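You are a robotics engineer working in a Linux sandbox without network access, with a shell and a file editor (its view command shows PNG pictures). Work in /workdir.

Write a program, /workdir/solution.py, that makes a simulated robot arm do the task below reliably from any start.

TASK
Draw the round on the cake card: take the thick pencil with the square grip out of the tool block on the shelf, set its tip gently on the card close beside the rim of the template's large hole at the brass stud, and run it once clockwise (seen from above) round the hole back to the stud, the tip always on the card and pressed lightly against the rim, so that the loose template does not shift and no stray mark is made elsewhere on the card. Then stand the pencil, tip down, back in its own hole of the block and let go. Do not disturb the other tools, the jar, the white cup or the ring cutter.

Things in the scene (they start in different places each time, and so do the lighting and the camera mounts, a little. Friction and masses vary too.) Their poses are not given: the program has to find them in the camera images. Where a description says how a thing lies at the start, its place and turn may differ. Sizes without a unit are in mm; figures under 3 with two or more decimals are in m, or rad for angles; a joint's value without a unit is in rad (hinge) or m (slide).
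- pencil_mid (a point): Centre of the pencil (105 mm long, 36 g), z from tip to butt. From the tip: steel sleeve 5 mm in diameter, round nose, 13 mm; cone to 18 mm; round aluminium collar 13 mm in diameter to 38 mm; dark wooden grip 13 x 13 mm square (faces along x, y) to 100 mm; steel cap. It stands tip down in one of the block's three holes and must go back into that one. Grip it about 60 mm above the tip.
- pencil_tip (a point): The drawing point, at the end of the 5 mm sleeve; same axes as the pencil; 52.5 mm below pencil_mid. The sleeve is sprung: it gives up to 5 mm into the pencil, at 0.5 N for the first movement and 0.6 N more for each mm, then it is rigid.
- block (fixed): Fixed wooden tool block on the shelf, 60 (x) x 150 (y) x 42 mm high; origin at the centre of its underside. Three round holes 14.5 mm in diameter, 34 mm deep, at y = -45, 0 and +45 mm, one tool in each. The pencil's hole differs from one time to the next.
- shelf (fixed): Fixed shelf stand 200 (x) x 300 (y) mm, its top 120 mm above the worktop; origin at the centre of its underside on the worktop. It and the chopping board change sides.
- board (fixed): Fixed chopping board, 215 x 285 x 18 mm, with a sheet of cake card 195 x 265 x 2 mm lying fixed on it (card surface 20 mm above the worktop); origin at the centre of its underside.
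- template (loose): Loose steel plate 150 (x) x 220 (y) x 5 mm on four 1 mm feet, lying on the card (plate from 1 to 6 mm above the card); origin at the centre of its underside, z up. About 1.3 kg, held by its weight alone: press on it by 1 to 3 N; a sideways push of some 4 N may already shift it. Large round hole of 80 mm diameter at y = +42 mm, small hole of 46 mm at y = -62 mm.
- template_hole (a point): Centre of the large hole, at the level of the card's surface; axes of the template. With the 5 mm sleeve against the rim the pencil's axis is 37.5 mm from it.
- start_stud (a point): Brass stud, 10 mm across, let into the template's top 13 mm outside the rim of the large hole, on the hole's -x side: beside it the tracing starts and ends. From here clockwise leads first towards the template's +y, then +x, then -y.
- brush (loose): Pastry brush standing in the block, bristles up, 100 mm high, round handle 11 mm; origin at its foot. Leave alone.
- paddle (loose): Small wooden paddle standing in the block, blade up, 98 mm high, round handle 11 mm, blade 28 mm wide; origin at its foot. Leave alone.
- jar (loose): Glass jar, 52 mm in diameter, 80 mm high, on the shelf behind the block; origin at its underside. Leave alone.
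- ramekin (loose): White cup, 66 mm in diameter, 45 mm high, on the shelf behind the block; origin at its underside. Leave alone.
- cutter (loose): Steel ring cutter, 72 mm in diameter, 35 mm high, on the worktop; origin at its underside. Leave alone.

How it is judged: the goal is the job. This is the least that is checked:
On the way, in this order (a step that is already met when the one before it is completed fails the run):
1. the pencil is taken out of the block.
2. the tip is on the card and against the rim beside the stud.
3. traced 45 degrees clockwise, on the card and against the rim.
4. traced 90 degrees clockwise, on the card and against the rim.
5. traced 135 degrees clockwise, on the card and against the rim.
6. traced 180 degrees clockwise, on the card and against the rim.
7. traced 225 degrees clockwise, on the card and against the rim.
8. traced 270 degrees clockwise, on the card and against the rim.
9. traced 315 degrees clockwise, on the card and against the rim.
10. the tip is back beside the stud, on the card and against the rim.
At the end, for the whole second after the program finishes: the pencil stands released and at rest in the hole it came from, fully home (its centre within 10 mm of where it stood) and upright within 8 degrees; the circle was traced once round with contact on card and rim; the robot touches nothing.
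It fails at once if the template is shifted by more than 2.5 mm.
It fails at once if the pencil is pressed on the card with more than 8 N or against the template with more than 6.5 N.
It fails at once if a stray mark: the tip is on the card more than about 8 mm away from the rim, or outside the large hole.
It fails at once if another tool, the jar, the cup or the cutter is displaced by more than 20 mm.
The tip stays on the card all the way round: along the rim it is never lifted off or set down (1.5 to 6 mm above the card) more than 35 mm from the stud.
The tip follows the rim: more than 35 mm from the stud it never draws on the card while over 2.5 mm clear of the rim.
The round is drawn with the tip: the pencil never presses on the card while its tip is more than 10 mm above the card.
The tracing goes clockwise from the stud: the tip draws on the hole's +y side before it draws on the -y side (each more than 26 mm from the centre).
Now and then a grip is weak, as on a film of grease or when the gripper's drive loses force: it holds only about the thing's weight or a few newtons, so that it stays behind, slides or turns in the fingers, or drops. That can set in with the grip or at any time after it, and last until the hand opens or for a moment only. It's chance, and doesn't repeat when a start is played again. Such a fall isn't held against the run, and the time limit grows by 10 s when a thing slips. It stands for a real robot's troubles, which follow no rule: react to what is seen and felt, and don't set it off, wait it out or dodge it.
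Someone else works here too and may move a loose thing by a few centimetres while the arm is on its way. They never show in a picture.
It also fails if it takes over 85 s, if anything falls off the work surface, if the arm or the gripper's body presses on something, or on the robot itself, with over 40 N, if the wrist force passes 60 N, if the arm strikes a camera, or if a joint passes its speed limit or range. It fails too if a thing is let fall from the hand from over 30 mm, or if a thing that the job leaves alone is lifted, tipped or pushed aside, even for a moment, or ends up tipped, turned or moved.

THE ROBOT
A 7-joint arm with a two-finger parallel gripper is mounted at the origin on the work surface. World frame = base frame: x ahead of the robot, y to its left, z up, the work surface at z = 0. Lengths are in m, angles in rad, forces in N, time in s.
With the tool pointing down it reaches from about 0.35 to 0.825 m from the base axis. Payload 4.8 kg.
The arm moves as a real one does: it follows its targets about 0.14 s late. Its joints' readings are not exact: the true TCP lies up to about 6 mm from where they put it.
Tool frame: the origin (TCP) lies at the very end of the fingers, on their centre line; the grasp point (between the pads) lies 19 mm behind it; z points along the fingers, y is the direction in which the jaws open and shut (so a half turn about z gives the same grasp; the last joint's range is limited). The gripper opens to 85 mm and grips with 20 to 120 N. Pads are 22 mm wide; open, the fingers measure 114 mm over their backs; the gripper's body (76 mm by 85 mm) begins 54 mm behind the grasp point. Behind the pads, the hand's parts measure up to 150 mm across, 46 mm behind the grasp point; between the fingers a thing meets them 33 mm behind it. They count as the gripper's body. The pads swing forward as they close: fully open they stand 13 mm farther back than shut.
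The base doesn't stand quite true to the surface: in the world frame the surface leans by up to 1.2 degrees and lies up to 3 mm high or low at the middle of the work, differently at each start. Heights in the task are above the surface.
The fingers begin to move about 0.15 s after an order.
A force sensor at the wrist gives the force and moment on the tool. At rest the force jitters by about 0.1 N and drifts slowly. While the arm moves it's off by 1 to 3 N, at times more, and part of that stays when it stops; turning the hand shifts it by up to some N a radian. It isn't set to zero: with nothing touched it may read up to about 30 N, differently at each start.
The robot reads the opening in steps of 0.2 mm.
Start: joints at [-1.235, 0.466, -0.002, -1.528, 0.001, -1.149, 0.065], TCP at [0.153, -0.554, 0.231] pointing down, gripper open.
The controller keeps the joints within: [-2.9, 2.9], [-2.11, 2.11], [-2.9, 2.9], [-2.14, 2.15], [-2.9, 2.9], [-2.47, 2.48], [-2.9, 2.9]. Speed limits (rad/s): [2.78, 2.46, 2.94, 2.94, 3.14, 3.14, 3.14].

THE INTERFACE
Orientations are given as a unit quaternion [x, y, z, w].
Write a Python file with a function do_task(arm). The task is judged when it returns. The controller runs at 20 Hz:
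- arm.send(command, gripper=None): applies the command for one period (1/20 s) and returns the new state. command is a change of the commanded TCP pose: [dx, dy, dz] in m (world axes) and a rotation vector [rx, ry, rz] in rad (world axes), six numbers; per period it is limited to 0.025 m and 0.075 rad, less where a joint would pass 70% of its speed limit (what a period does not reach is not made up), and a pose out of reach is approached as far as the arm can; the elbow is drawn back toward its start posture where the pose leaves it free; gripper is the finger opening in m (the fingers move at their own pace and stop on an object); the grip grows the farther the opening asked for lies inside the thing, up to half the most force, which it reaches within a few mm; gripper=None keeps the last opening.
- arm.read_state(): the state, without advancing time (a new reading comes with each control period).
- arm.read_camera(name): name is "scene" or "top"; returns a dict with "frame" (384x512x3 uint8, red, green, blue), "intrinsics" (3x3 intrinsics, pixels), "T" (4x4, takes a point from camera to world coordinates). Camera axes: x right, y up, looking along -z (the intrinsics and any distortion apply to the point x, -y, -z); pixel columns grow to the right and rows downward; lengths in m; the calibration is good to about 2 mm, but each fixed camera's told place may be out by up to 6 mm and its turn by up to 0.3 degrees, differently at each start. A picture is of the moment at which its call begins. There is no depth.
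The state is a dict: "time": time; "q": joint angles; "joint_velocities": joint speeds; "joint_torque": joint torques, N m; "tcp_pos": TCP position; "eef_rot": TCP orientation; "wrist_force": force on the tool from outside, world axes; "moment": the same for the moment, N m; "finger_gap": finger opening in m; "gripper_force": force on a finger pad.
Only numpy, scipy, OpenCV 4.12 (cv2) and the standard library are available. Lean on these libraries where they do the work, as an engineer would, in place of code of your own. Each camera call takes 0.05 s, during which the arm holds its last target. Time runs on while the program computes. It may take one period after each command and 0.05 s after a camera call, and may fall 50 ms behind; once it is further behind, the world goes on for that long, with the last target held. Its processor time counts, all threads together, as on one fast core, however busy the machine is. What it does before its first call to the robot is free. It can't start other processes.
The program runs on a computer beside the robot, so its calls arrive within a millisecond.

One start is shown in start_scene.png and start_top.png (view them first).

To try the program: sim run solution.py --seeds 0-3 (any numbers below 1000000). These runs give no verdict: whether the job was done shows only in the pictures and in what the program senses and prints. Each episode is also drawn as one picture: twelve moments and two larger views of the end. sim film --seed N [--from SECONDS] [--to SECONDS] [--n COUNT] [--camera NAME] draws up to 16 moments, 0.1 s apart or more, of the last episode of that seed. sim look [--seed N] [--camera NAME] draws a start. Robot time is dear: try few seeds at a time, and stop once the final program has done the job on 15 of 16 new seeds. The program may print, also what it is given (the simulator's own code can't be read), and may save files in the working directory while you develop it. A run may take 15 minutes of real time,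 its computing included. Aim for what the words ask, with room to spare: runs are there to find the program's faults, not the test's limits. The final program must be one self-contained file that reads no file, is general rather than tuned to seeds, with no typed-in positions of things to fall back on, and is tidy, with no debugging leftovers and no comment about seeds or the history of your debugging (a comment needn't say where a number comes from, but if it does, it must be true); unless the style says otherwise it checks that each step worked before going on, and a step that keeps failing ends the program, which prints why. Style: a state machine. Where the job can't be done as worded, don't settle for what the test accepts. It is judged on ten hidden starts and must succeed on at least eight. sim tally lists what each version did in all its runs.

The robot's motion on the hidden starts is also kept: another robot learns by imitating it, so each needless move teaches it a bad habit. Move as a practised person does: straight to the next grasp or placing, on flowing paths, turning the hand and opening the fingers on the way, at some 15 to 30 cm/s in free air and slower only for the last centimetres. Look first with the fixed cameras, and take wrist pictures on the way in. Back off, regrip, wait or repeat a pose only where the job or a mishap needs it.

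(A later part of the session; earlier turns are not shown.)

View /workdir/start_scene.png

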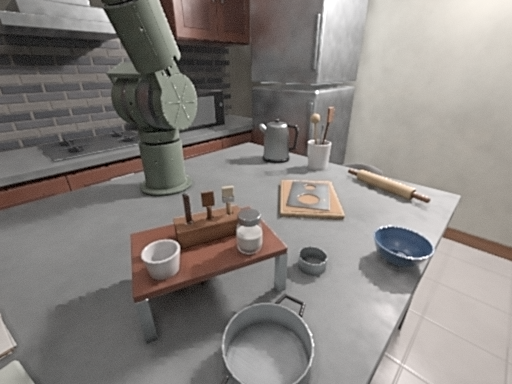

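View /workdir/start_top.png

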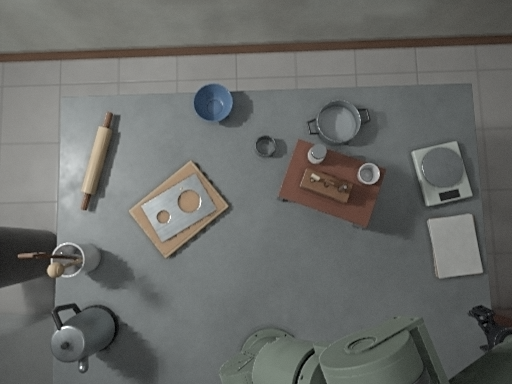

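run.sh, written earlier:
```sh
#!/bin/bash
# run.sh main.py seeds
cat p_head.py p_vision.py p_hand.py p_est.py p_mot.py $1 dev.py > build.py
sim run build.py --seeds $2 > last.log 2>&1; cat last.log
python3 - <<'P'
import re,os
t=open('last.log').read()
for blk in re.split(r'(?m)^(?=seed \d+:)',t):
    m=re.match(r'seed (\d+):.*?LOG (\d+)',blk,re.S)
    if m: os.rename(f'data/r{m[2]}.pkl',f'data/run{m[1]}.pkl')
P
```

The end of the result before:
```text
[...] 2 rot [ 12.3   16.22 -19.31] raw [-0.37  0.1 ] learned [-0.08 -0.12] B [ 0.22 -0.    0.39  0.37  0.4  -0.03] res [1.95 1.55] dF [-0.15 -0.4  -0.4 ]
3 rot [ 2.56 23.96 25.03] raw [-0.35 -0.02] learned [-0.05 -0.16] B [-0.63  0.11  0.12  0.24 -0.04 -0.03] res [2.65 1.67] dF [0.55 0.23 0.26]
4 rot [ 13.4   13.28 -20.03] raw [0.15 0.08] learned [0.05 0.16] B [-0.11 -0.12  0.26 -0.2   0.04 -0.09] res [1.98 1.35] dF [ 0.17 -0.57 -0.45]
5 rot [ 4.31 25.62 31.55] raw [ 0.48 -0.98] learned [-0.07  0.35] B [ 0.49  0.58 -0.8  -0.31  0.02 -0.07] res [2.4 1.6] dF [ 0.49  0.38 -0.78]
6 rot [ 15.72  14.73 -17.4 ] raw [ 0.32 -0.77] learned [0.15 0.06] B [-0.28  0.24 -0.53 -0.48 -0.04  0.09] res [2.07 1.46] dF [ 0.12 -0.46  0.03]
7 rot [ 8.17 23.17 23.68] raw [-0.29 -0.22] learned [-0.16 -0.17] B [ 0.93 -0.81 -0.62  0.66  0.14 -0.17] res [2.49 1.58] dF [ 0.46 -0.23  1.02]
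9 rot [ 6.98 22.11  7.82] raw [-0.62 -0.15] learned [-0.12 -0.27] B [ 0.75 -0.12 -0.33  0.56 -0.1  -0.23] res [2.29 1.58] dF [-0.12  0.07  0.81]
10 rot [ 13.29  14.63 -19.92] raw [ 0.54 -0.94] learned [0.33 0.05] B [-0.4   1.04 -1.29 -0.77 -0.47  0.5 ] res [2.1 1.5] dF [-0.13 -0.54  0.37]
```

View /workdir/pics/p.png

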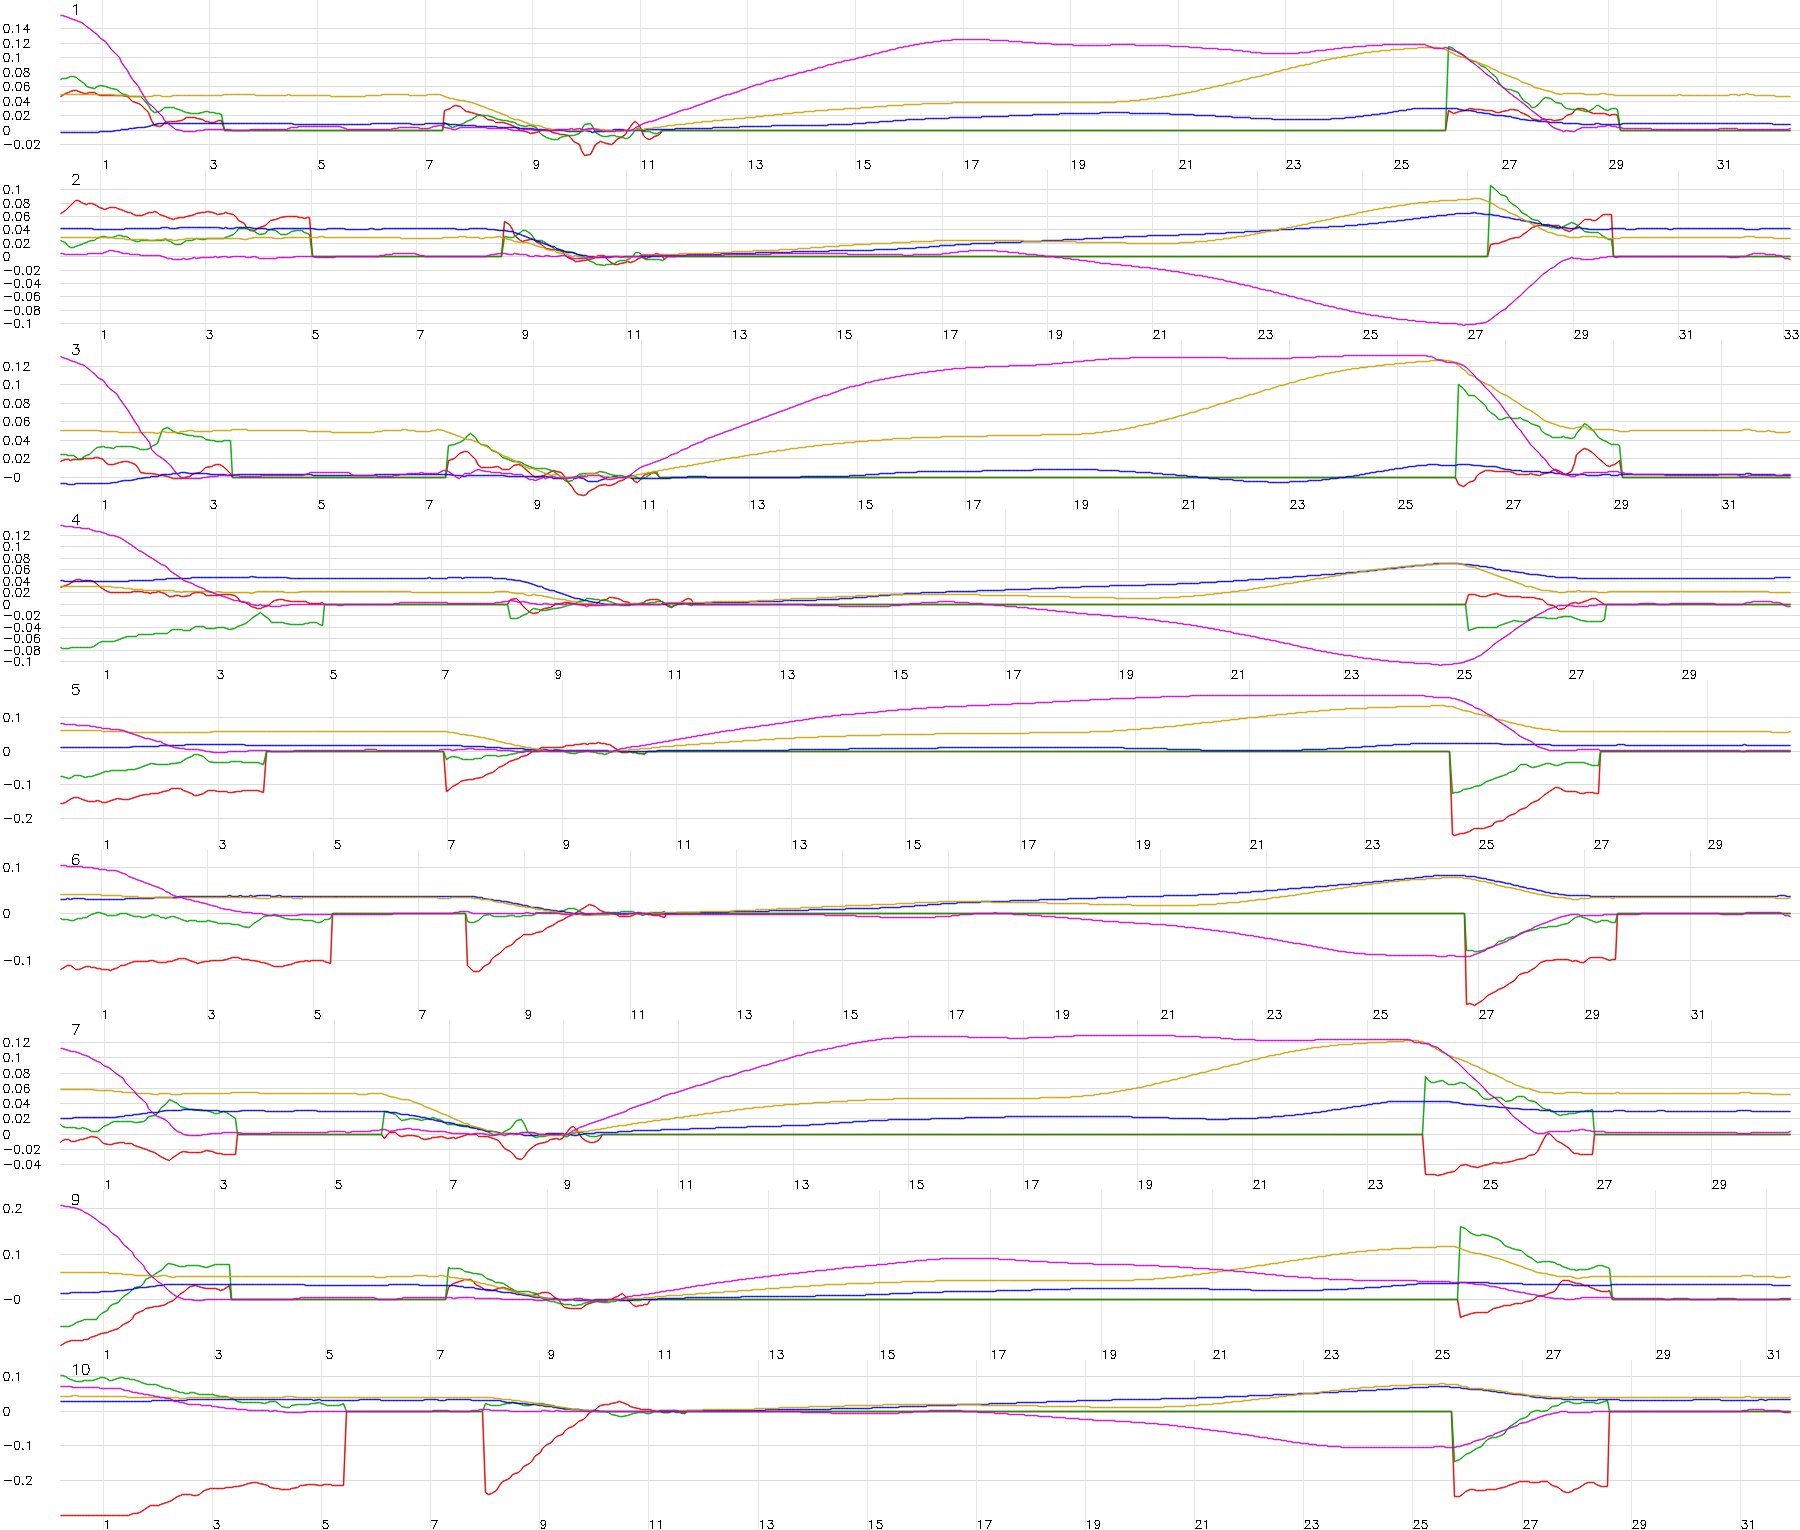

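```bash
cd /workdir; cat > cal.py <<'E'
import replay as rp, numpy as np, sys
from multiprocessing import Pool
Ls=[rp.load(n) for n in sys.argv[1].split(',')]
base=dict(rp.NZ); G={k:getattr(rp,k) for k in('PLATE_MID','SHAFT_END','SHELF_THICKNESS')}
def ev(c):
    rp.NZ.update(base)
    for k,v in G.items(): setattr(rp,k,v)
    for k,v in c.items():
        if k in G: setattr(rp,k,v)
        else: rp.NZ[k]=v
    R=np.array([rp.replay(L) for L in Ls])[:,[1,3,4,5,6,9]]; R[:,5]-=np.array([rp.replay(L)[2] for L in Ls]) if 0 else 0
    return c,R.mean(0),R.std(0)
C=eval(sys.argv[2])
print('graspy, radial, along, first, z, pencil z')
with Pool(4) as P:
    for c,m,s in P.map(ev,C): print(m,s,c)
E
python3 cal.py 1,2,3,4,5,6,7,9,10 "[{},{'PLATE_MID':.022},{'SHAFT_END':.040},{'SHELF_THICKNESS':.010},{'SHELF_THICKNESS':.014},{'shelf':2.},{'shelf':.4},{'pen':2.},{'pen':.4},{'scene':.4},{'scene':1.2},{'top':.25},{'top':1.},{'hole':.1},{'hole':.5},{'mouth':.2},{'mouth':1.}]" 2>&1 | grep -v Depre
sed -i 's/x\[3\]\*.2,/x[3]*3,/' an6.py; python3 an6.py 1,2,3,4,5,6,7,9,10 | cut -d' ' -f1,8-
python3 - <<'E'
import pickle,numpy as np
for n in (5,6,7,8,9,10):
    D=pickle.load(open(f'/workdir/data/run{n}.pkl','rb'))['dbg']
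    print(n,'stands',[round(k['stands'],2) for t,k in D if 'stands' in k],'tmove',np.round([np.hypot(*k['tmove'][:2]) for t,k in D if 'tmove' in k],1))
    print('    ',' '.join('%.2f(%.0f,%.0f)'%(k['pen'],*k['sh']) for t,k in D if 'pen' in k))
E
```

```text
graspy, radial, along, first, z, pencil z
[-1.56  0.3  -0.11  0.83  2.54 -2.95] [1.58 1.01 0.8  0.96 1.45 2.52] {}
[-1.42  0.27 -0.15  0.79  0.86 -2.82] [1.41 0.96 0.89 0.9  1.45 2.52] {'PLATE_MID': 0.022}
[-1.56  0.15 -0.07  0.57  1.08 -1.55] [1.58 0.96 0.73 0.91 1.29 2.41] {'SHAFT_END': 0.04}
[-1.83  0.34 -0.03  0.84  2.25 -2.59] [1.63 1.02 0.76 0.99 1.52 2.58] {'SHELF_THICKNESS': 0.01}
[-1.4   0.27 -0.13  0.82  2.74 -3.17] [1.5  1.   0.8  0.94 1.39 2.6 ] {'SHELF_THICKNESS': 0.014}
[-1.55  0.26 -0.1   0.81  2.84 -3.34] [1.86 1.   0.85 0.94 1.41 2.7 ] {'shelf': 2.0}
[-1.55  0.35 -0.12  0.85  2.25 -2.56] [1.53 1.   0.77 0.98 1.52 2.31] {'shelf': 0.4}
[-1.56  0.04 -0.47  0.53  1.06 -1.55] [1.58 1.05 0.94 1.11 1.97 2.21] {'pen': 2.0}
[-1.56  0.24  0.01  0.79  3.03 -3.39] [1.58 0.92 0.83 0.85 1.3  2.76] {'pen': 0.4}
[-1.39  0.12 -0.1   0.63  2.09 -2.81] [1.53 1.11 0.83 1.07 1.87 2.55] {'scene': 0.4}
[-1.78  0.41 -0.11  0.94  2.83 -2.88] [1.61 1.   0.74 0.95 1.34 2.42] {'scene': 1.2}
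[-1.58 -0.04 -0.1   0.46  2.65 -2.89] [1.62 0.81 0.75 0.77 1.32 2.51] {'top': 0.25}
[-1.75  0.59 -0.07  1.12  2.39 -2.9 ] [1.51 1.21 0.87 1.17 1.57 2.41] {'top': 1.0}
[-1.49  0.25 -0.09  0.77  2.5  -2.95] [1.52 1.09 0.76 1.02 1.54 2.53] {'hole': 0.1}
[-1.67  0.3  -0.13  0.83  2.74 -2.94] [1.58 1.03 0.9  0.99 1.63 2.44] {'hole': 0.5}
[-1.56  0.23 -0.08  0.75  2.57 -2.96] [1.58 1.02 0.73 0.98 1.46 2.54] {'mouth': 0.2}
[-1.58  0.34 -0.15  0.88  2.52 -2.92] [1.57 1.11 0.93 1.06 1.54 2.49] {'mouth': 1.0}
1 -0.44 nib dz,dx,dR,compl [-1.29 -0.    0.01  0.13  0.21] rms 0.14
2 -1.0 nib dz,dx,dR,compl [-0.49  0.13 -0.09  0.22  0.24] rms 0.199
3 Fz -0.11 nib dz,dx,dR,compl [ 6.94 -0.02  0.01  0.07  0.16] rms 0.125
4 Fz -0.31 nib dz,dx,dR,compl [ 3.32  0.05 -0.01  0.11  0.29] rms 0.151
5 Fz -0.8 nib dz,dx,dR,compl [ 5.27 -0.12 -0.02  0.11  0.2 ] rms 0.255
6 Fz -0.75 nib dz,dx,dR,compl [ 9.63  0.14  0.19 -0.05  0.15] rms 0.227
7 0.01 nib dz,dx,dR,compl [10.03 -0.02  0.23  0.01  0.18] rms 0.145
9 0.01 nib dz,dx,dR,compl [3.87 0.   0.11 0.05 0.19] rms 0.098
10 Fz -0.48 nib dz,dx,dR,compl [11.29  0.15  0.4  -0.12  0.09] rms 0.219
5 stands [np.float64(0.87)] tmove [0.1 0.1 0.3 0.  0.1 0.1 0.3 0.2 0.8 0.1 1.5]
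     0.35(-29,11) 0.42(19,19) 0.23(9,-1) 0.00(0,0) 0.41(5,-3) 0.39(6,-5) 0.42(10,-5) 0.36(10,-7) 0.41(6,-5) 0.40(31,8) 0.39(-35,25) 0.00(0,0)
6 stands [np.float64(0.89)] tmove [0.2 0.1 0.1 0.2 0.2 0.1 0.2 0.1 0.2 0.1 0.1 0.1 0.3 0.3 0.3 0.3]
     0.37(2,-6) 0.37(1,-4) 0.46(2,-4) 0.47(1,-0) 0.48(1,-0) 0.49(1,-1) 0.49(1,1) 0.48(1,1) 0.49(0,1) 0.50(0,1) 0.50(1,-1) 0.50(0,-1) 0.50(0,-1) 0.50(-0,-1) 0.47(-1,-1) 0.43(0,-1) 0.33(-1,-1) 0.40(3,-3) 0.38(-3,-1)
7 stands [np.float64(0.98)] tmove [0.1 0.1 0.2 0.1 0.1 0.1 0.2 0.1 0.  0.2 1.3 0.6 1.1]
     0.41(-22,18) 0.36(-3,1) 0.00(0,0) 0.00(0,0) 0.37(-1,-3) 0.43(-3,-1) 0.36(-1,-0) 0.40(2,-4) 0.37(-3,2) 0.45(0,-0) 0.46(-1,2) 0.38(2,-2) 0.36(-3,3) 0.40(-20,14) 0.40(-19,19)
8 stands [] tmove [0.4 0.3 0.1 0.3 0.1 0.2 0.1 0.3 0.2 0.1 0.2 0.2 0.1 0.2 0.2]
     0.52(3,-2) 0.37(19,14) 0.39(-21,3) 0.48(-0,-2) 0.47(-0,1) 0.49(1,0) 0.50(1,1) 0.53(1,2) 0.49(2,2)
9 stands [np.float64(0.87)] tmove [0.1 0.2 0.6 0.1 0.7 0.1 0.6 0.  0.6 0.8 2.5 0.7 0.9 0.6]
     0.37(0,-17) 0.42(2,-5) 0.44(-22,2) 0.45(-0,-4) 0.47(-1,-5) 0.51(1,-1) 0.54(-0,-0) 0.53(-1,-1) 0.51(-1,-0) 0.49(-0,1) 0.51(-0,0) 0.46(-0,-3) 0.42(-2,-1) 0.45(2,-0)
10 stands [np.float64(0.83)] tmove [0.3 0.3 0.5 0.1 0.4 0.2 0.2 0.1 0.2 0.1 0.1 0.1 0.1 0.2 0.2]
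     0.45(-0,-4) 0.34(0,-2) 0.43(-27,10) 0.44(1,-1) 0.47(1,-1) 0.45(1,-1) 0.45(1,1) 0.45(1,-0) 0.50(0,0) 0.48(1,-0) 0.48(1,-1) 0.49(0,-0) 0.00(0,0) 0.38(1,-2) 0.35(3,-2) 0.43(-0,-2) 0.47(-2,-1) 0.42(-2,-2)
```

```bash
cd /workdir; cat > an8.py <<'E'
exec(open('lib.py').read())
D=[]
for n in '1,2,3,4,5,6,7,9,10'.split(','):
    L=load(n); S=[s for s in L['steps'] if s['tag']=='trace']; push=np.array([k['push'] for t,k in L['dbg'] if 'push' in k]); S=S[:len(push)-1]; push=push[1:]
    ln={'1':.052,'2':.052,'3':.0565,'4':.052}.get(n,.059)
    Fr=np.array([hand_frame(s) for s in S]); P=np.array([s['due'] for s in S])+Fr[:,:,2]*ln
    c0=least_squares(lambda c:np.linalg.norm(P[:,:2]-c,axis=1)-.0375,P[:,:2].mean(0)).x
    D.append((Fr,P[:,:2],push,c0))
def run(qc,qr,sz,sx,k=5500,qs=0):
    out=[]
    for Fr,P,push,c0 in D:
        n0=(P[0]-c0)/np.linalg.norm(P[0]-c0); x=np.r_[P[0]-n0*(.0375+push[0]/k),.0375,0,0]; al=np.r_[-n0[1],n0[0],0,0,0]
        C=.0012**2*np.outer(al,al)+np.diag([1e-4,1e-4,1e-4,sx,sz])**2; hist=[];e=[]
        for i in range(len(P)):
            sw=(Fr[i]-Fr[0])[:2][:,[0,2]]
            def inn(x):
                o=P[i]+sw@x[3:]-x[:2]; return np.linalg.norm(o)-push[i]/k-x[2],o/np.linalg.norm(o)
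            if i>=4: e.append(inn(hist[i-3])[0]*k)
            r,nn=inn(x); row=np.r_[nn,1,-nn@sw]; C=C+np.diag([qc,qc,qr,0,0])**2; g=C@row/(row@C@row+2e-4**2); x=x+g*r; C=C-np.outer(g,row@C); hist.append(x)
        out.append((np.std(e),np.min(e),np.max(e)))
    return np.mean(out,0),np.min(out,0)[1].round(2),np.max(out,0)[2].round(2)
for a in [(3.5e-5,2e-5,0,0),(6e-5,3e-5,0,0),(1e-4,3e-5,0,0),(3.5e-5,2e-5,5e-3,0),(3.5e-5,2e-5,5e-3,3e-3),(6e-5,3e-5,5e-3,3e-3),(2e-5,1e-5,5e-3,3e-3),(3.5e-5,2e-5,1e-2,6e-3),(6e-5,0,1e-2,6e-3)]: print(a,*run(*a))
E
python3 an8.py; cat > t7.py <<'E'
exec(open('lib.py').read())
ims=[]
for n in sys.argv[1].split(','):
  P=load(n)['pics']; E={name:View(shot,name) for name,shot,s,tag in P[:2]}
  for name,shot,s,tag in [p for p in P[2:] if p[3].startswith('carry') and p[0]=='scene']:
    v=View(shot,name); R=hand_frame(s); parts=[x@R.T+s['tcp_pos'] for x in hand_shape(s['finger_gap'])]
    sh,sc=match_shape(v,parts,9,E[name])
    if sh is None: continue
    d=np.linalg.pinv(v.pixel_jacobian(s['tcp_pos']-R[:,2]*.08))@sh
    pl=s['tcp_pos']+R[:,2]*.02+d; D=v.pixel_jacobian(pl)
    a,q=match_shaft_end(v,pl,R,int(.028*np.linalg.norm(D[1])),[x+d for x in parts])
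    if a is None: a=np.zeros(2)
    dd=np.linalg.norm(s['tcp_pos']-v.pos)/v.focal[0]
    ims.append(crop(shot,v,s,[slab(.0065,(-.0065,0),(.0065,0),(0,-.002))@R.T+pl],a,k=dd*2000,W=160,H=230,z=-.015,gam=.9,txt='%.2f %s'%(q,(a*dd*1e3).round())))
sheet(ims[:72],12)
E
python3 t7.py 5,7,9,10
```

View /workdir/pics/e.png

```text
(3.5e-05, 2e-05, 0, 0) [ 0.48 -1.03  1.14] -1.39 1.28
(6e-05, 3e-05, 0, 0) [ 0.43 -0.93  1.02] -1.23 1.17
(0.0001, 3e-05, 0, 0) [ 0.41 -0.92  0.95] -1.2 1.12
(3.5e-05, 2e-05, 0.005, 0) [ 0.46 -1.05  1.09] -1.43 1.27
(3.5e-05, 2e-05, 0.005, 0.003) [ 0.44 -0.96  1.05] -1.44 1.22
(6e-05, 3e-05, 0.005, 0.003) [ 0.42 -0.9   0.98] -1.26 1.16
(2e-05, 1e-05, 0.005, 0.003) [ 0.5  -1.09  1.15] -1.68 1.35
(3.5e-05, 2e-05, 0.01, 0.006) [ 0.43 -1.    1.  ] -1.54 1.15
(6e-05, 0, 0.01, 0.006) [ 0.41 -0.94  0.94] -1.37 1.13
```

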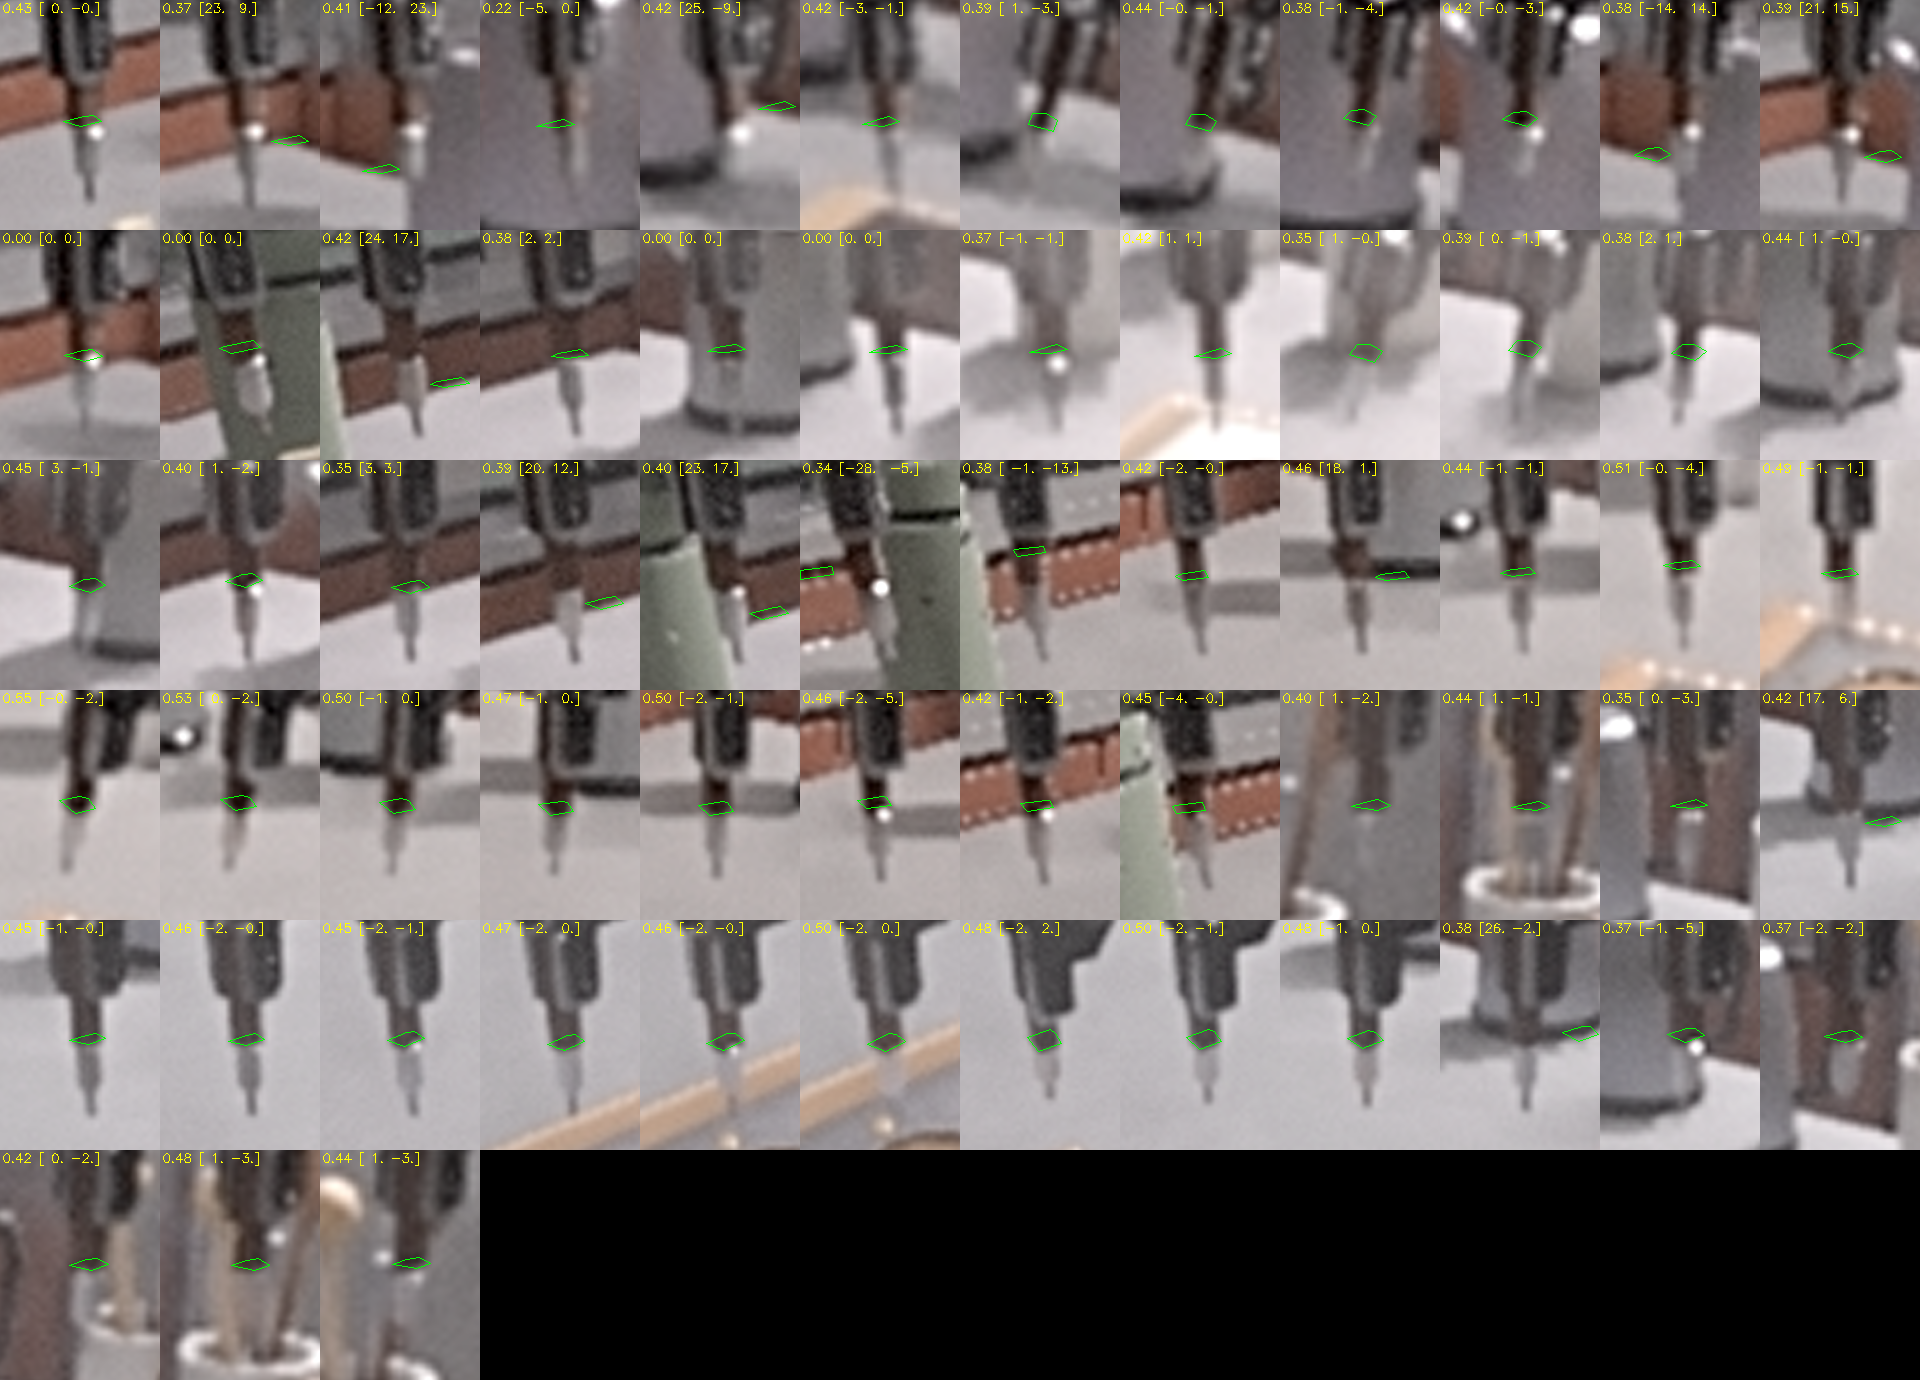

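```bash
cd /workdir; python3 - <<'E'
import re
s=open('p_hand.py').read()
a=s.index("def match_shape"); 
s=s[:a]+'''def match_outline(view, empty, parts, reach, against_empty, unused=(), covered=()):
    """Pixel shift at which the outline of a dark shape fits best, and a score up to 1.

    empty is the same view without the shape. With against_empty, the outline of what has changed
    counts as well as the dark edges; without it, only dark edges that are new count. The shape's
    outline within the unused parts, and the picture within the covered parts, are left out.
    """
    pixels = view.project(np.vstack(parts))
    corner = np.maximum(np.floor(pixels.min(0)) - 3, reach).astype(int)
    end = np.minimum(np.ceil(pixels.max(0)) + 4, np.array(view.red.shape[::-1]) - reach).astype(int)
    size = end - corner
    if size.min() < 8:
        return None, 0.0
    model = gradient(cv2.GaussianBlur(silhouette(view, parts, corner, size), None, 0.6))
    model *= 1 - silhouette(view, unused, corner, size)[..., None]
    window = np.s_[corner[1] - reach:end[1] + reach, corner[0] - reach:end[0] + reach]
    edges = edge_field(-np.log(view.red[window] + 25))
    change = np.linalg.norm(view.frame[window] - empty.frame[window], axis=2)
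    if against_empty:
        edges = (edges + edge_field(change / np.maximum(cv2.dilate(change, np.ones((5, 5))), 43))) / 2
    else:
        edges *= np.clip(cv2.dilate(change, np.ones((3, 3))) / 20 - 0.6, 0, 1)[..., None]
    cover = silhouette(view, covered, corner - reach, size + 2 * reach)
    edges *= 1 - cv2.dilate(cover, np.ones((3, 3)))[..., None]
    score = cv2.matchTemplate(edges, model, cv2.TM_CCORR) / max(np.linalg.norm(model, axis=2).sum(), 1)
    _, best, _, (j, i) = cv2.minMaxLoc(score)
    if min(i, j) == 0 or max(i, j) == 2 * reach:
        return None, 0.0
    before, after = score[[i, i - 1], [j - 1, j]], score[[i, i + 1], [j + 1, j]]
    return np.array([j, i]) - reach + (after - before) / (2 * (2 * best - before - after) + 1e-9), best


def match_shaft_end(view, empty, place, frame, reach, hand):
    """Find the lower end of the pencil's dark grip near a place; frame's z points to the tip."""
    half = PENCIL_WIDTH / 2
    shaft = slab(half, (-half, 0), (half, 0), (-half, -0.03), (half, -0.03)) @ frame.T + place
    across = np.cross(place - view.pos, frame[:, 2])
    across *= 0.03 / np.linalg.norm(across)
    upper = np.array([place + side * across - up * frame[:, 2] for side in (-1, 1) for up in (0.008, 0.08)])
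    return match_outline(view, empty, [shaft], reach, False, unused=[upper], covered=hand)
'''
open('p_hand.py','w').write(s)
s=open('p_est.py').read()
s=s.replace("match_shape(view, parts, 7, self.empty[view.name])","match_outline(view, self.empty[view.name], parts, 7, True)").replace("match_shaft_end(view, place,","match_shaft_end(view, self.empty[view.name], place,")
s=s.replace("NZ = dict(mouth=0.4, shelf=0.7, hole=0.25, top=0.5, scene=0.7, pen=0.7, pq=0.4)","NZ = dict(mouth=0.3, shelf=0.6, hole=0.25, top=0.3, scene=0.8, pen=0.6, pq=0.4)")
s=s.replace("else np.linalg.solve(slope @ frame[:, [0, 2]], shift) * 1e3","else shift / np.linalg.norm(slope[1]) * 1e3")
open('p_est.py','w').write(s)
s=open('p_head.py').read()
s=s.replace("0.02, 0.024, 0.026","0.02, 0.023, 0.026").replace("PENCIL_LENGTH, PENCIL_WIDTH, SHAFT_END = 0.105, 0.013, 0.038\n","PENCIL_LENGTH, PENCIL_WIDTH = 0.105, 0.013\nSHAFT_END = 0.0395         # height above the tip at which the dark grip seems to end in a picture\n")
open('p_head.py','w').write(s)

s=open('p_mot.py').read()
a=s.index("    def rolling_turn"); b=s.index("    def due_pos")
s=s[:a]+'''    def rolling_turn(self, point, velocity):
        """The least turn about a point, per period, that keeps joints 1-6 creeping one way."""
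        jacobian, free, drift = self.freedom(point)
        inverse = np.linalg.pinv(jacobian)
        plain = (inverse[:, :3] @ velocity + free * drift)[:6]
        # Unknowns: the hand's turning speed, and by how much each joint outruns its creep.
        weight = np.array([30, 30, 10, 30, 3, 30]) * np.sign(CREEP)
        rows = np.block([[weight[:, None] * inverse[:6, 3:], -np.diag(abs(weight))],
                         [np.diag([1, 1, 0.35]), np.zeros((3, 6))]])
        bounds = np.r_[-MAX_ROLL, np.zeros(6)], np.r_[MAX_ROLL, np.full(6, np.inf)]
        return lsq_linear(rows, np.r_[weight * (CREEP - plain), 0, 0, 0], bounds, "bvls").x[:3] * PERIOD

'''+s[b:]
s=s.replace("4.5, -4.5]) * 1e-3\n","4.5, -4.5]) * 1e-3\nMAX_ROLL = np.array([0.12, 0.12, 0.06])\n")
s=s.replace("def step(self, pos=None, rot=None, gap=None):","def step(self, pos=None, rot=None, gap=None, in_air=False):")
s=s.replace('''        weight = HAND_MOMENT * np.cross(hand_frame(self.state)[:, 2], -UP)
        self.wrenches.append(np.r_[self.state["wrist_force"], self.state["moment"] - weight])
''','''        weight = HAND_MOMENT * np.cross(hand_frame(self.state)[:, 2], -UP)
        wrench = np.r_[self.state["wrist_force"], self.state["moment"] - weight]
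        self.record.append((self.time, self.state["tcp_pos"], self.state["eef_rot"], wrench, in_air))
        turned_by = (Rotation.from_quat(self.state["eef_rot"]) * self.bias_rot.inv()).as_rotvec()
        self.wrenches.append(wrench - turned_by @ self.bias_slope)
''')
s=s.replace("        self.zero, self.feeling = np.zeros(6), False\n","        self.zero, self.feeling = np.zeros(6), False\n        self.record, self.bias_rot, self.bias_slope = [], self.rot, np.zeros((3, 6))\n")
s=s.replace("    def tare(self):",'''    def learn_bias(self):
        """Fit how the sensor's zero shifts as the hand turns, from the readings taken in free air."""
        times, places, quats, wrenches, in_air = map(np.array, zip(*self.record))
        turns = Rotation.from_quat(quats)
        axes = turns.apply(UP)
        swing = np.gradient(np.gradient(places - 0.1 * axes, times, axis=0), times, axis=0)
        wrenches[:, 3:] += HAND_MOMENT * np.cross(axes, swing / 9.81)
        self.bias_rot = turns[-1]
        terms = np.c_[(turns * self.bias_rot.inv()).as_rotvec(), np.ones(len(times))][in_air]
        for part, caution in ((np.s_[:3], 0.6), (np.s_[3:], 0.13)):
            normal = terms.T @ terms + np.diag([caution, caution, caution, 0]) ** 2
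            self.bias_slope[:, part] = np.linalg.solve(normal, terms.T @ wrenches[in_air, part])[:3]

    def tare(self):''')
open('p_mot.py','w').write(s)

s=open('p_main.py').read()
s=s.replace("NIB = 0.006                # height above the tip at which the sleeve meets the rim\n","").replace("HOVER + NIB","HOVER").replace("in_fingers(NIB)","in_fingers(0.0)").replace("nib","tip").replace("CLEARANCE = 0.002 ","CLEARANCE = 0.0018")
s=s.replace("MAX_TRIES = 4\n","START_LEAN = np.radians([-4.5, -8.5])   # sideways and outwards; the stroke turns it about twice this far\nWRIST_TO_TIP, WRIST_RANGE = 0.425, (0.46, 0.65)\nMAX_LEAN = np.radians(28)\nMAX_TRIES = 4\n")
a=s.index("        x, y, _ = self.sight.template"); b=s.index("        spot = self.sight.hole_point")
s=s[:a]+'''        stud = self.sight.hole_point(TRACE_RADIUS, 0.0)[0][:2]
        reach, bearing = np.linalg.norm(stud), np.arctan2(stud[1], stud[0])
        # The wrist moves outwards all through the stroke, and must stay within the elbow's range.
        pitch = (np.clip(reach + WRIST_TO_TIP * START_LEAN[1], *WRIST_RANGE) - reach) / WRIST_TO_TIP
        rot = Rotation.from_rotvec(turned([START_LEAN[0], pitch, 0], bearing)) * pointing_down(bearing + self.half_turn)
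'''+s[b:]
s=s.replace('''        self.upright = pointing_down(self.sight.block[2])
''','''        # Of the two equal grasps, take the one that leaves the last joint well within its range.
        bearing = np.arctan2(self.sight.socket[1], self.sight.socket[0])
        skew = (self.sight.block[2] - bearing + 1.15) % np.pi - 1.15
        self.upright, self.half_turn = pointing_down(bearing + skew), np.pi * round(skew / np.pi)
''')
s=s.replace("watch=None, check=None):","watch=None, check=None, lean=(0.0, 0.7)):")
s=s.replace('''watch(time left) may offer a look."""''','''watch(time left) may offer a look.

        The hand spins in the first part of the free stretch, and leans within the shares lean of it.
        """''')
s=s.replace('''            share = smoothstep((clock - route.free_from) / (0.75 * (route.duration - route.free_from)))
''','''            part = (clock - route.free_from) / (route.duration - route.free_from)
            share = smoothstep([(part - lean[0]) / (lean[1] - lean[0])] * 2 + [part / 0.7])
''')
s=s.replace("+ shift, rot, gap)","+ shift, rot, gap, in_air=part > 0.1)")
s=s.replace("self.travel(route, self.drawing_start, check=self.check_firm,","self.travel(route, self.drawing_start, check=self.check_firm, lean=(0.4, 0.92),")
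s=s.replace("        self.tip = self.sight.in_fingers(0.0)\n","        robot.learn_bias()\n        self.tip = self.sight.in_fingers(0.0)\n")
s=s.replace("Rotation.from_rotvec(limited(robot.rolling_turn(self.tip_reading(), self.velocity), 0.008))","Rotation.from_rotvec(robot.rolling_turn(self.tip_reading(), self.velocity))")
s=s.replace("        robot.step(place - rot.apply(self.tip), rot)\n","        if -rot.apply(UP)[2] < np.cos(MAX_LEAN):\n            raise Slipped(\"the stroke makes no headway\")\n        robot.step(place - rot.apply(self.tip), rot)\n")
s=s.replace("[3.5e-5, 3.5e-5, 2e-5]","[6e-5, 6e-5, 3e-5]")
open('p_main.py','w').write(s)
s=open('dev.py').read().replace("dirn=r.direction.copy()","dirn=r.direction.copy(),w=r.wrenches[-1]-r.zero"); open('dev.py','w').write(s)
s=open('tr.py').read().replace("M=g('moment')-z[:,3:];F=g('wrist_force')-z[:,:3]","M=g('w')[:,3:];F=g('w')[:,:3]").replace("t1+.6","t1+.9").replace("tilt.max().round(1))","tilt[[0,-15]].round(1),'yaw',np.degrees((Rot.from_quat(S[-15]['eef_rot'])*Rot.from_quat(S[0]['eef_rot']).inv()).as_rotvec()[2]).round(),'q',g('q')[0].round(2),'minqd',((np.gradient(g('q'),t,axis=0)[g('tag')=='trace'][:,:6]*[-1,1,1,1,1,-1]).min(0)*1e3).round(1))"); open('tr.py','w').write(s)
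E
python3 replay.py 5,6,7,9,10 2>&1 | tail -8; ./run.sh p_main.py 8 | grep -v drawn,;  ./run.sh p_main.py 11-14 | grep -v drawn,; python3 tr.py 8 11 12 13 14; python3 replay.py 8,11,12,13,14
```

View /workdir/pics/p.png

```text
grasp x,y,z | centre radial, along | first radial | z | pencil x,y,z,swing
5 [-1.37 -1.07  0.47 -1.42 -0.1  -0.96  1.12 -0.99  0.01 -0.34 -0.22]
6 [ 0.09 -0.01  0.56  1.55 -0.7   1.91 -0.09  1.46  0.   -0.65 -0.07]
7 [-0.98  0.02  0.61  0.35  0.32  0.93  0.41 -1.2  -0.07  1.6  -0.14]
9 [-0.26 -4.02  0.79  0.45  1.76  0.51  0.21  1.73  0.01 -0.58  0.01]
10 [-0.38  0.38  0.91 -0.25 -0.16  0.32  2.21  1.44  0.08 -1.14 -0.18]
mean [-0.58 -0.94  0.67  0.13  0.22  0.54  0.77  0.49  0.01 -0.22 -0.12] 
std  [0.53 1.62 0.16 0.97 0.83 0.93 0.82 1.3  0.05 0.95 0.08]
seed 8: ran (34.13 s, 0.07 s of it while the program computed)
  peaks (forces smoothed over 0.04 s; joint_speed as a share of its limit): {'wrist_N': 8.51, 'joint_speed': 0.32}
  printed:
    card err 0.5
    rim err 3.0
    centre err along -2.7 [ 1.44667476  2.31398641 -0.08364662]
    seated -2.0 [-0.72138766 -0.16470341  1.67404928] [-0.09599774 -0.03004549 -1.96802206]
    the round is drawn and the pencil is back in its hole
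    LOG 44077904
1 run
seed 11: ran (32.57 s, 0.07 s of it while the program computed)
  peaks (forces smoothed over 0.04 s; joint_speed as a share of its limit): {'wrist_N': 6.14, 'joint_speed': 0.34}
  printed:
    card err 1.0
    rim err 1.4
    centre err along -1.5 [ 1.21202212  0.95737478 -0.04053435]
    seated -2.4 [-0.11749976 -1.07675737  1.92483523] [ 0.10083317 -0.45255689 -2.36802206]
    the round is drawn and the pencil is back in its hole
    LOG 39594616
seed 12: ran (34.18 s, 0.07 s of it while the program computed)
  peaks (forces smoothed over 0.04 s; joint_speed as a share of its limit): {'wrist_N': 13.29, 'joint_speed': 0.25}
  printed:
    card err 2.0
    rim err 1.0
    centre err along 0.8 [ 0.79615733 -0.81418831 -0.0995723 ]
    seated -3.2 [0.54115245 0.77767717 1.59446821] [ 0.04597713  0.03224957 -3.16802206]
    the round is drawn and the pencil is back in its hole
    LOG 40151260
seed 13: ran (32.99 s, 0.09 s of it while the program computed)
  peaks (forces smoothed over 0.04 s; joint_speed as a share of its limit): {'wrist_N': 14.65, 'joint_speed': 0.34}
  printed:
    card err 2.6
    rim err 0.5
    centre err along -1.3 [ 0.0981646   1.38282047 -0.00443738]
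    seated -2.0 [-0.23619531  0.04112392  1.47944374] [ 0.05167607 -0.00633191 -1.96802206]
    the round is drawn and the pencil is back in its hole
    LOG 44949590
seed 14: ran (31.87 s, 0.07 s of it while the program computed)
  peaks (forces smoothed over 0.04 s; joint_speed as a share of its limit): {'wrist_N': 13.9, 'joint_speed': 0.29}
  printed:
    card err -0.2
    rim err 1.3
    centre err along 0.4 [ 0.83436222 -0.00193662 -0.05441381]
    seated -2.4 [0.19535263 0.71932247 1.49233154] [ 0.          0.         -2.36802206]
    the round is drawn and the pencil is back in its hole
    LOG 41827324
4 run
8 push min/5/50/95/max [0.16 0.59 1.77 2.95 3.63] press [1.17 1.77 2.28] latmax 4.17 tilt [ 4.8 24.3] yaw -33.0 q [-0.13  0.53 -0.24 -1.93  0.07 -0.75  1.67] minqd [ 4.2  5.5  9.3  3.5 -0.2  7.1]
11 push min/5/50/95/max [0.07 0.68 1.83 2.9  3.22] press [1.02 1.7  2.2 ] latmax 3.8 tilt [ 4.3 19.7] yaw -31.0 q [-0.22  0.54 -0.24 -1.91  0.07 -0.71  1.67] minqd [ 4.1  5.4  8.1  4.5 -0.1  7. ]
12 push min/5/50/95/max [0.42 0.92 1.84 2.85 3.39] press [0.86 1.76 2.5 ] latmax 3.49 tilt [ 8.9 14.8] yaw 17.0 q [ 0.66  0.56  0.06 -1.84 -0.19 -0.62  1.81] minqd [ 3.2  5.8  0.9  6.7  1.4 11.5]
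13 push min/5/50/95/max [0.21 0.35 1.74 2.84 3.29] press [0.98 1.66 2.31] latmax 3.54 tilt [ 8.9 14.3] yaw 16.0 q [ 0.51  0.47 -0.   -2.   -0.16 -0.54  1.81] minqd [ 2.7  5.6 -0.3  7.6  1.7 11. ]
14 push min/5/50/95/max [0.53 0.93 1.84 2.97 3.18] press [1.09 1.72 2.39] latmax 3.73 tilt [ 9.  13.7] yaw 13.0 q [ 0.45  0.57  0.02 -1.81 -0.16 -0.63  1.79] minqd [ 2.6  5.7  2.1  6.2  1.  10.9]
grasp x,y,z | centre radial, along | first radial | z | pencil x,y,z,swing
8 [-0.12  0.29  0.42  2.21 -1.29  2.82 -0.08  1.47  0.01  1.58 -0.11]
11 [ 1.11 -0.44  0.52  0.49 -0.45  0.9   0.52  0.41 -0.19  2.45  0.21]
12 [ 0.11 -2.35  1.71  0.04  1.5   0.64  1.68 -2.03 -0.17 -0.76  0.08]
13 [-0.09 -5.9   0.65 -0.17 -0.42 -0.05  2.47 -0.35 -0.12  1.42 -0.05]
14 [-0.73 -0.19  0.42  0.65  1.39  1.19 -0.46  2.15 -0.03 -1.49  0.05]
mean [ 0.06 -1.72  0.74  0.64  0.15  1.1   0.83  0.33 -0.1   0.64  0.04] 
std  [0.6  2.28 0.49 0.84 1.11 0.95 1.1  1.46 0.08 1.5  0.11]
```

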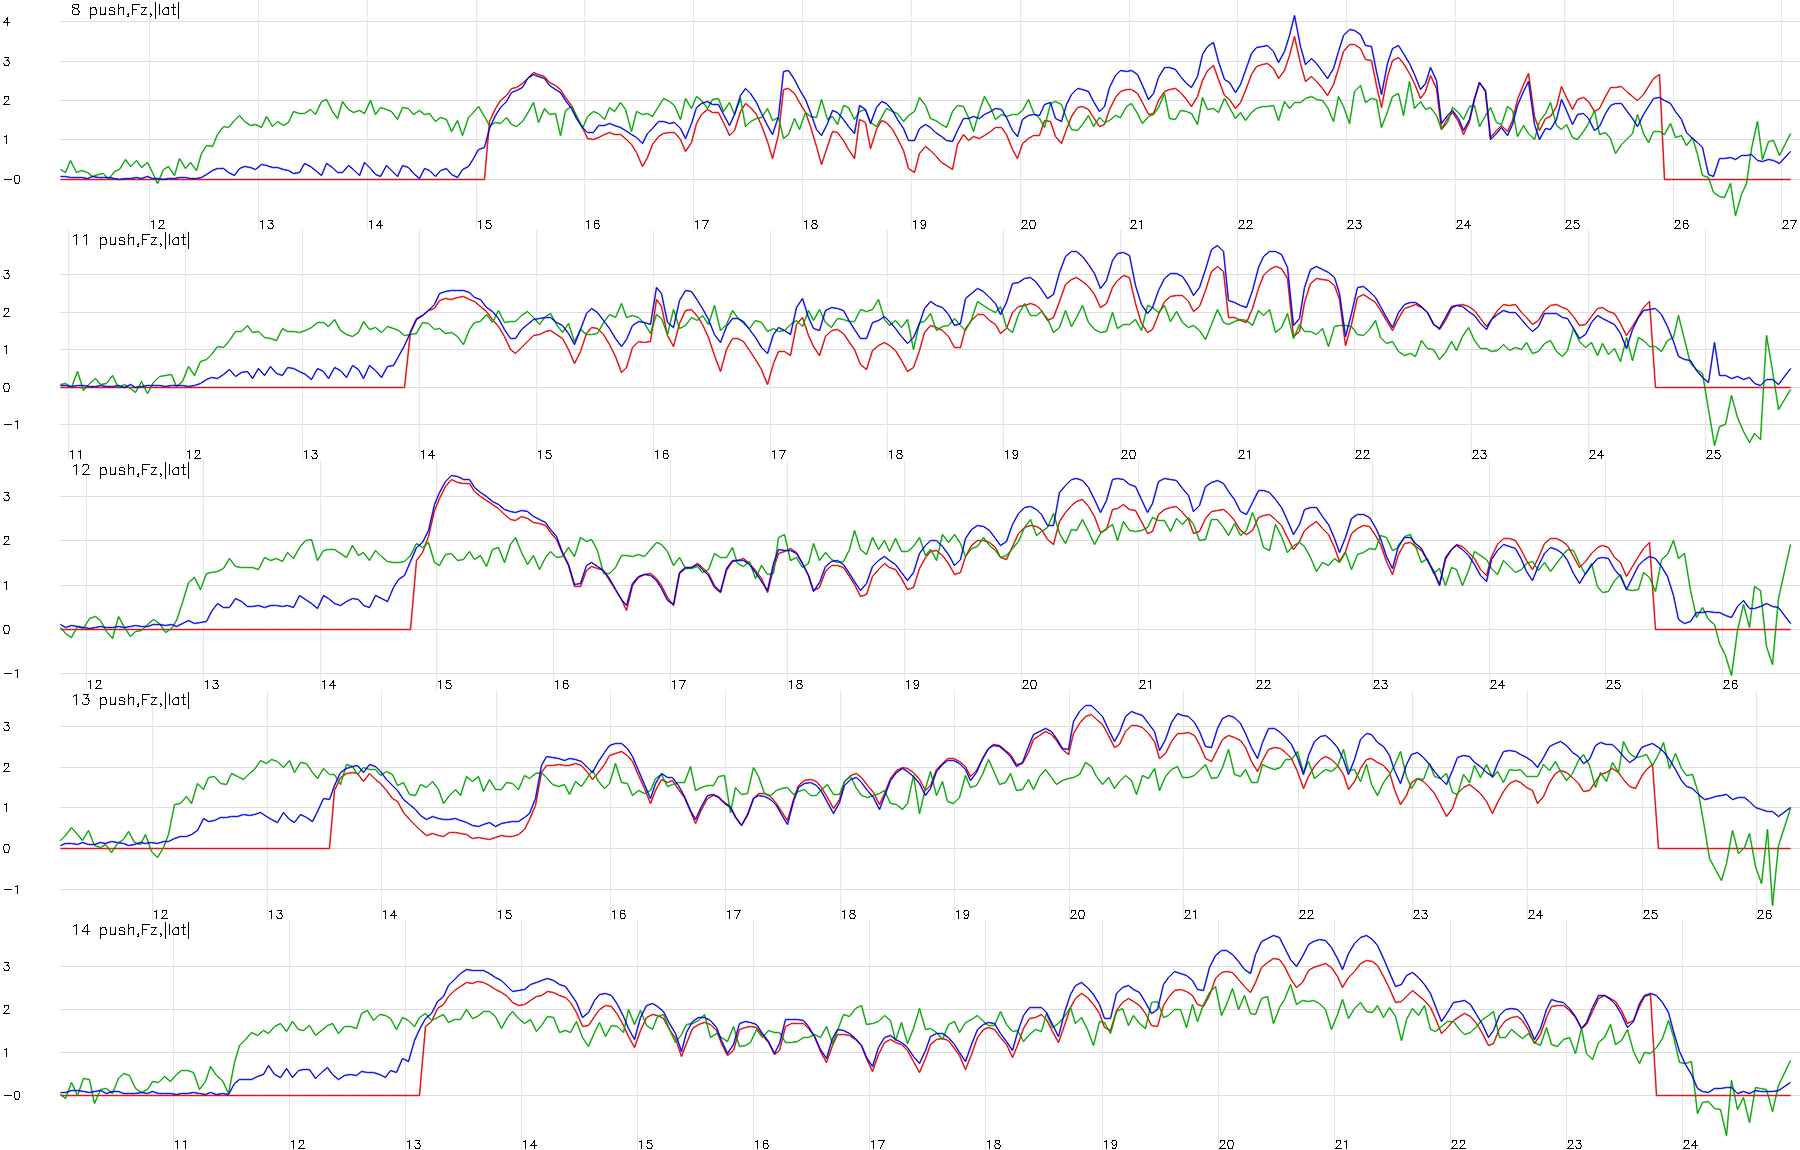

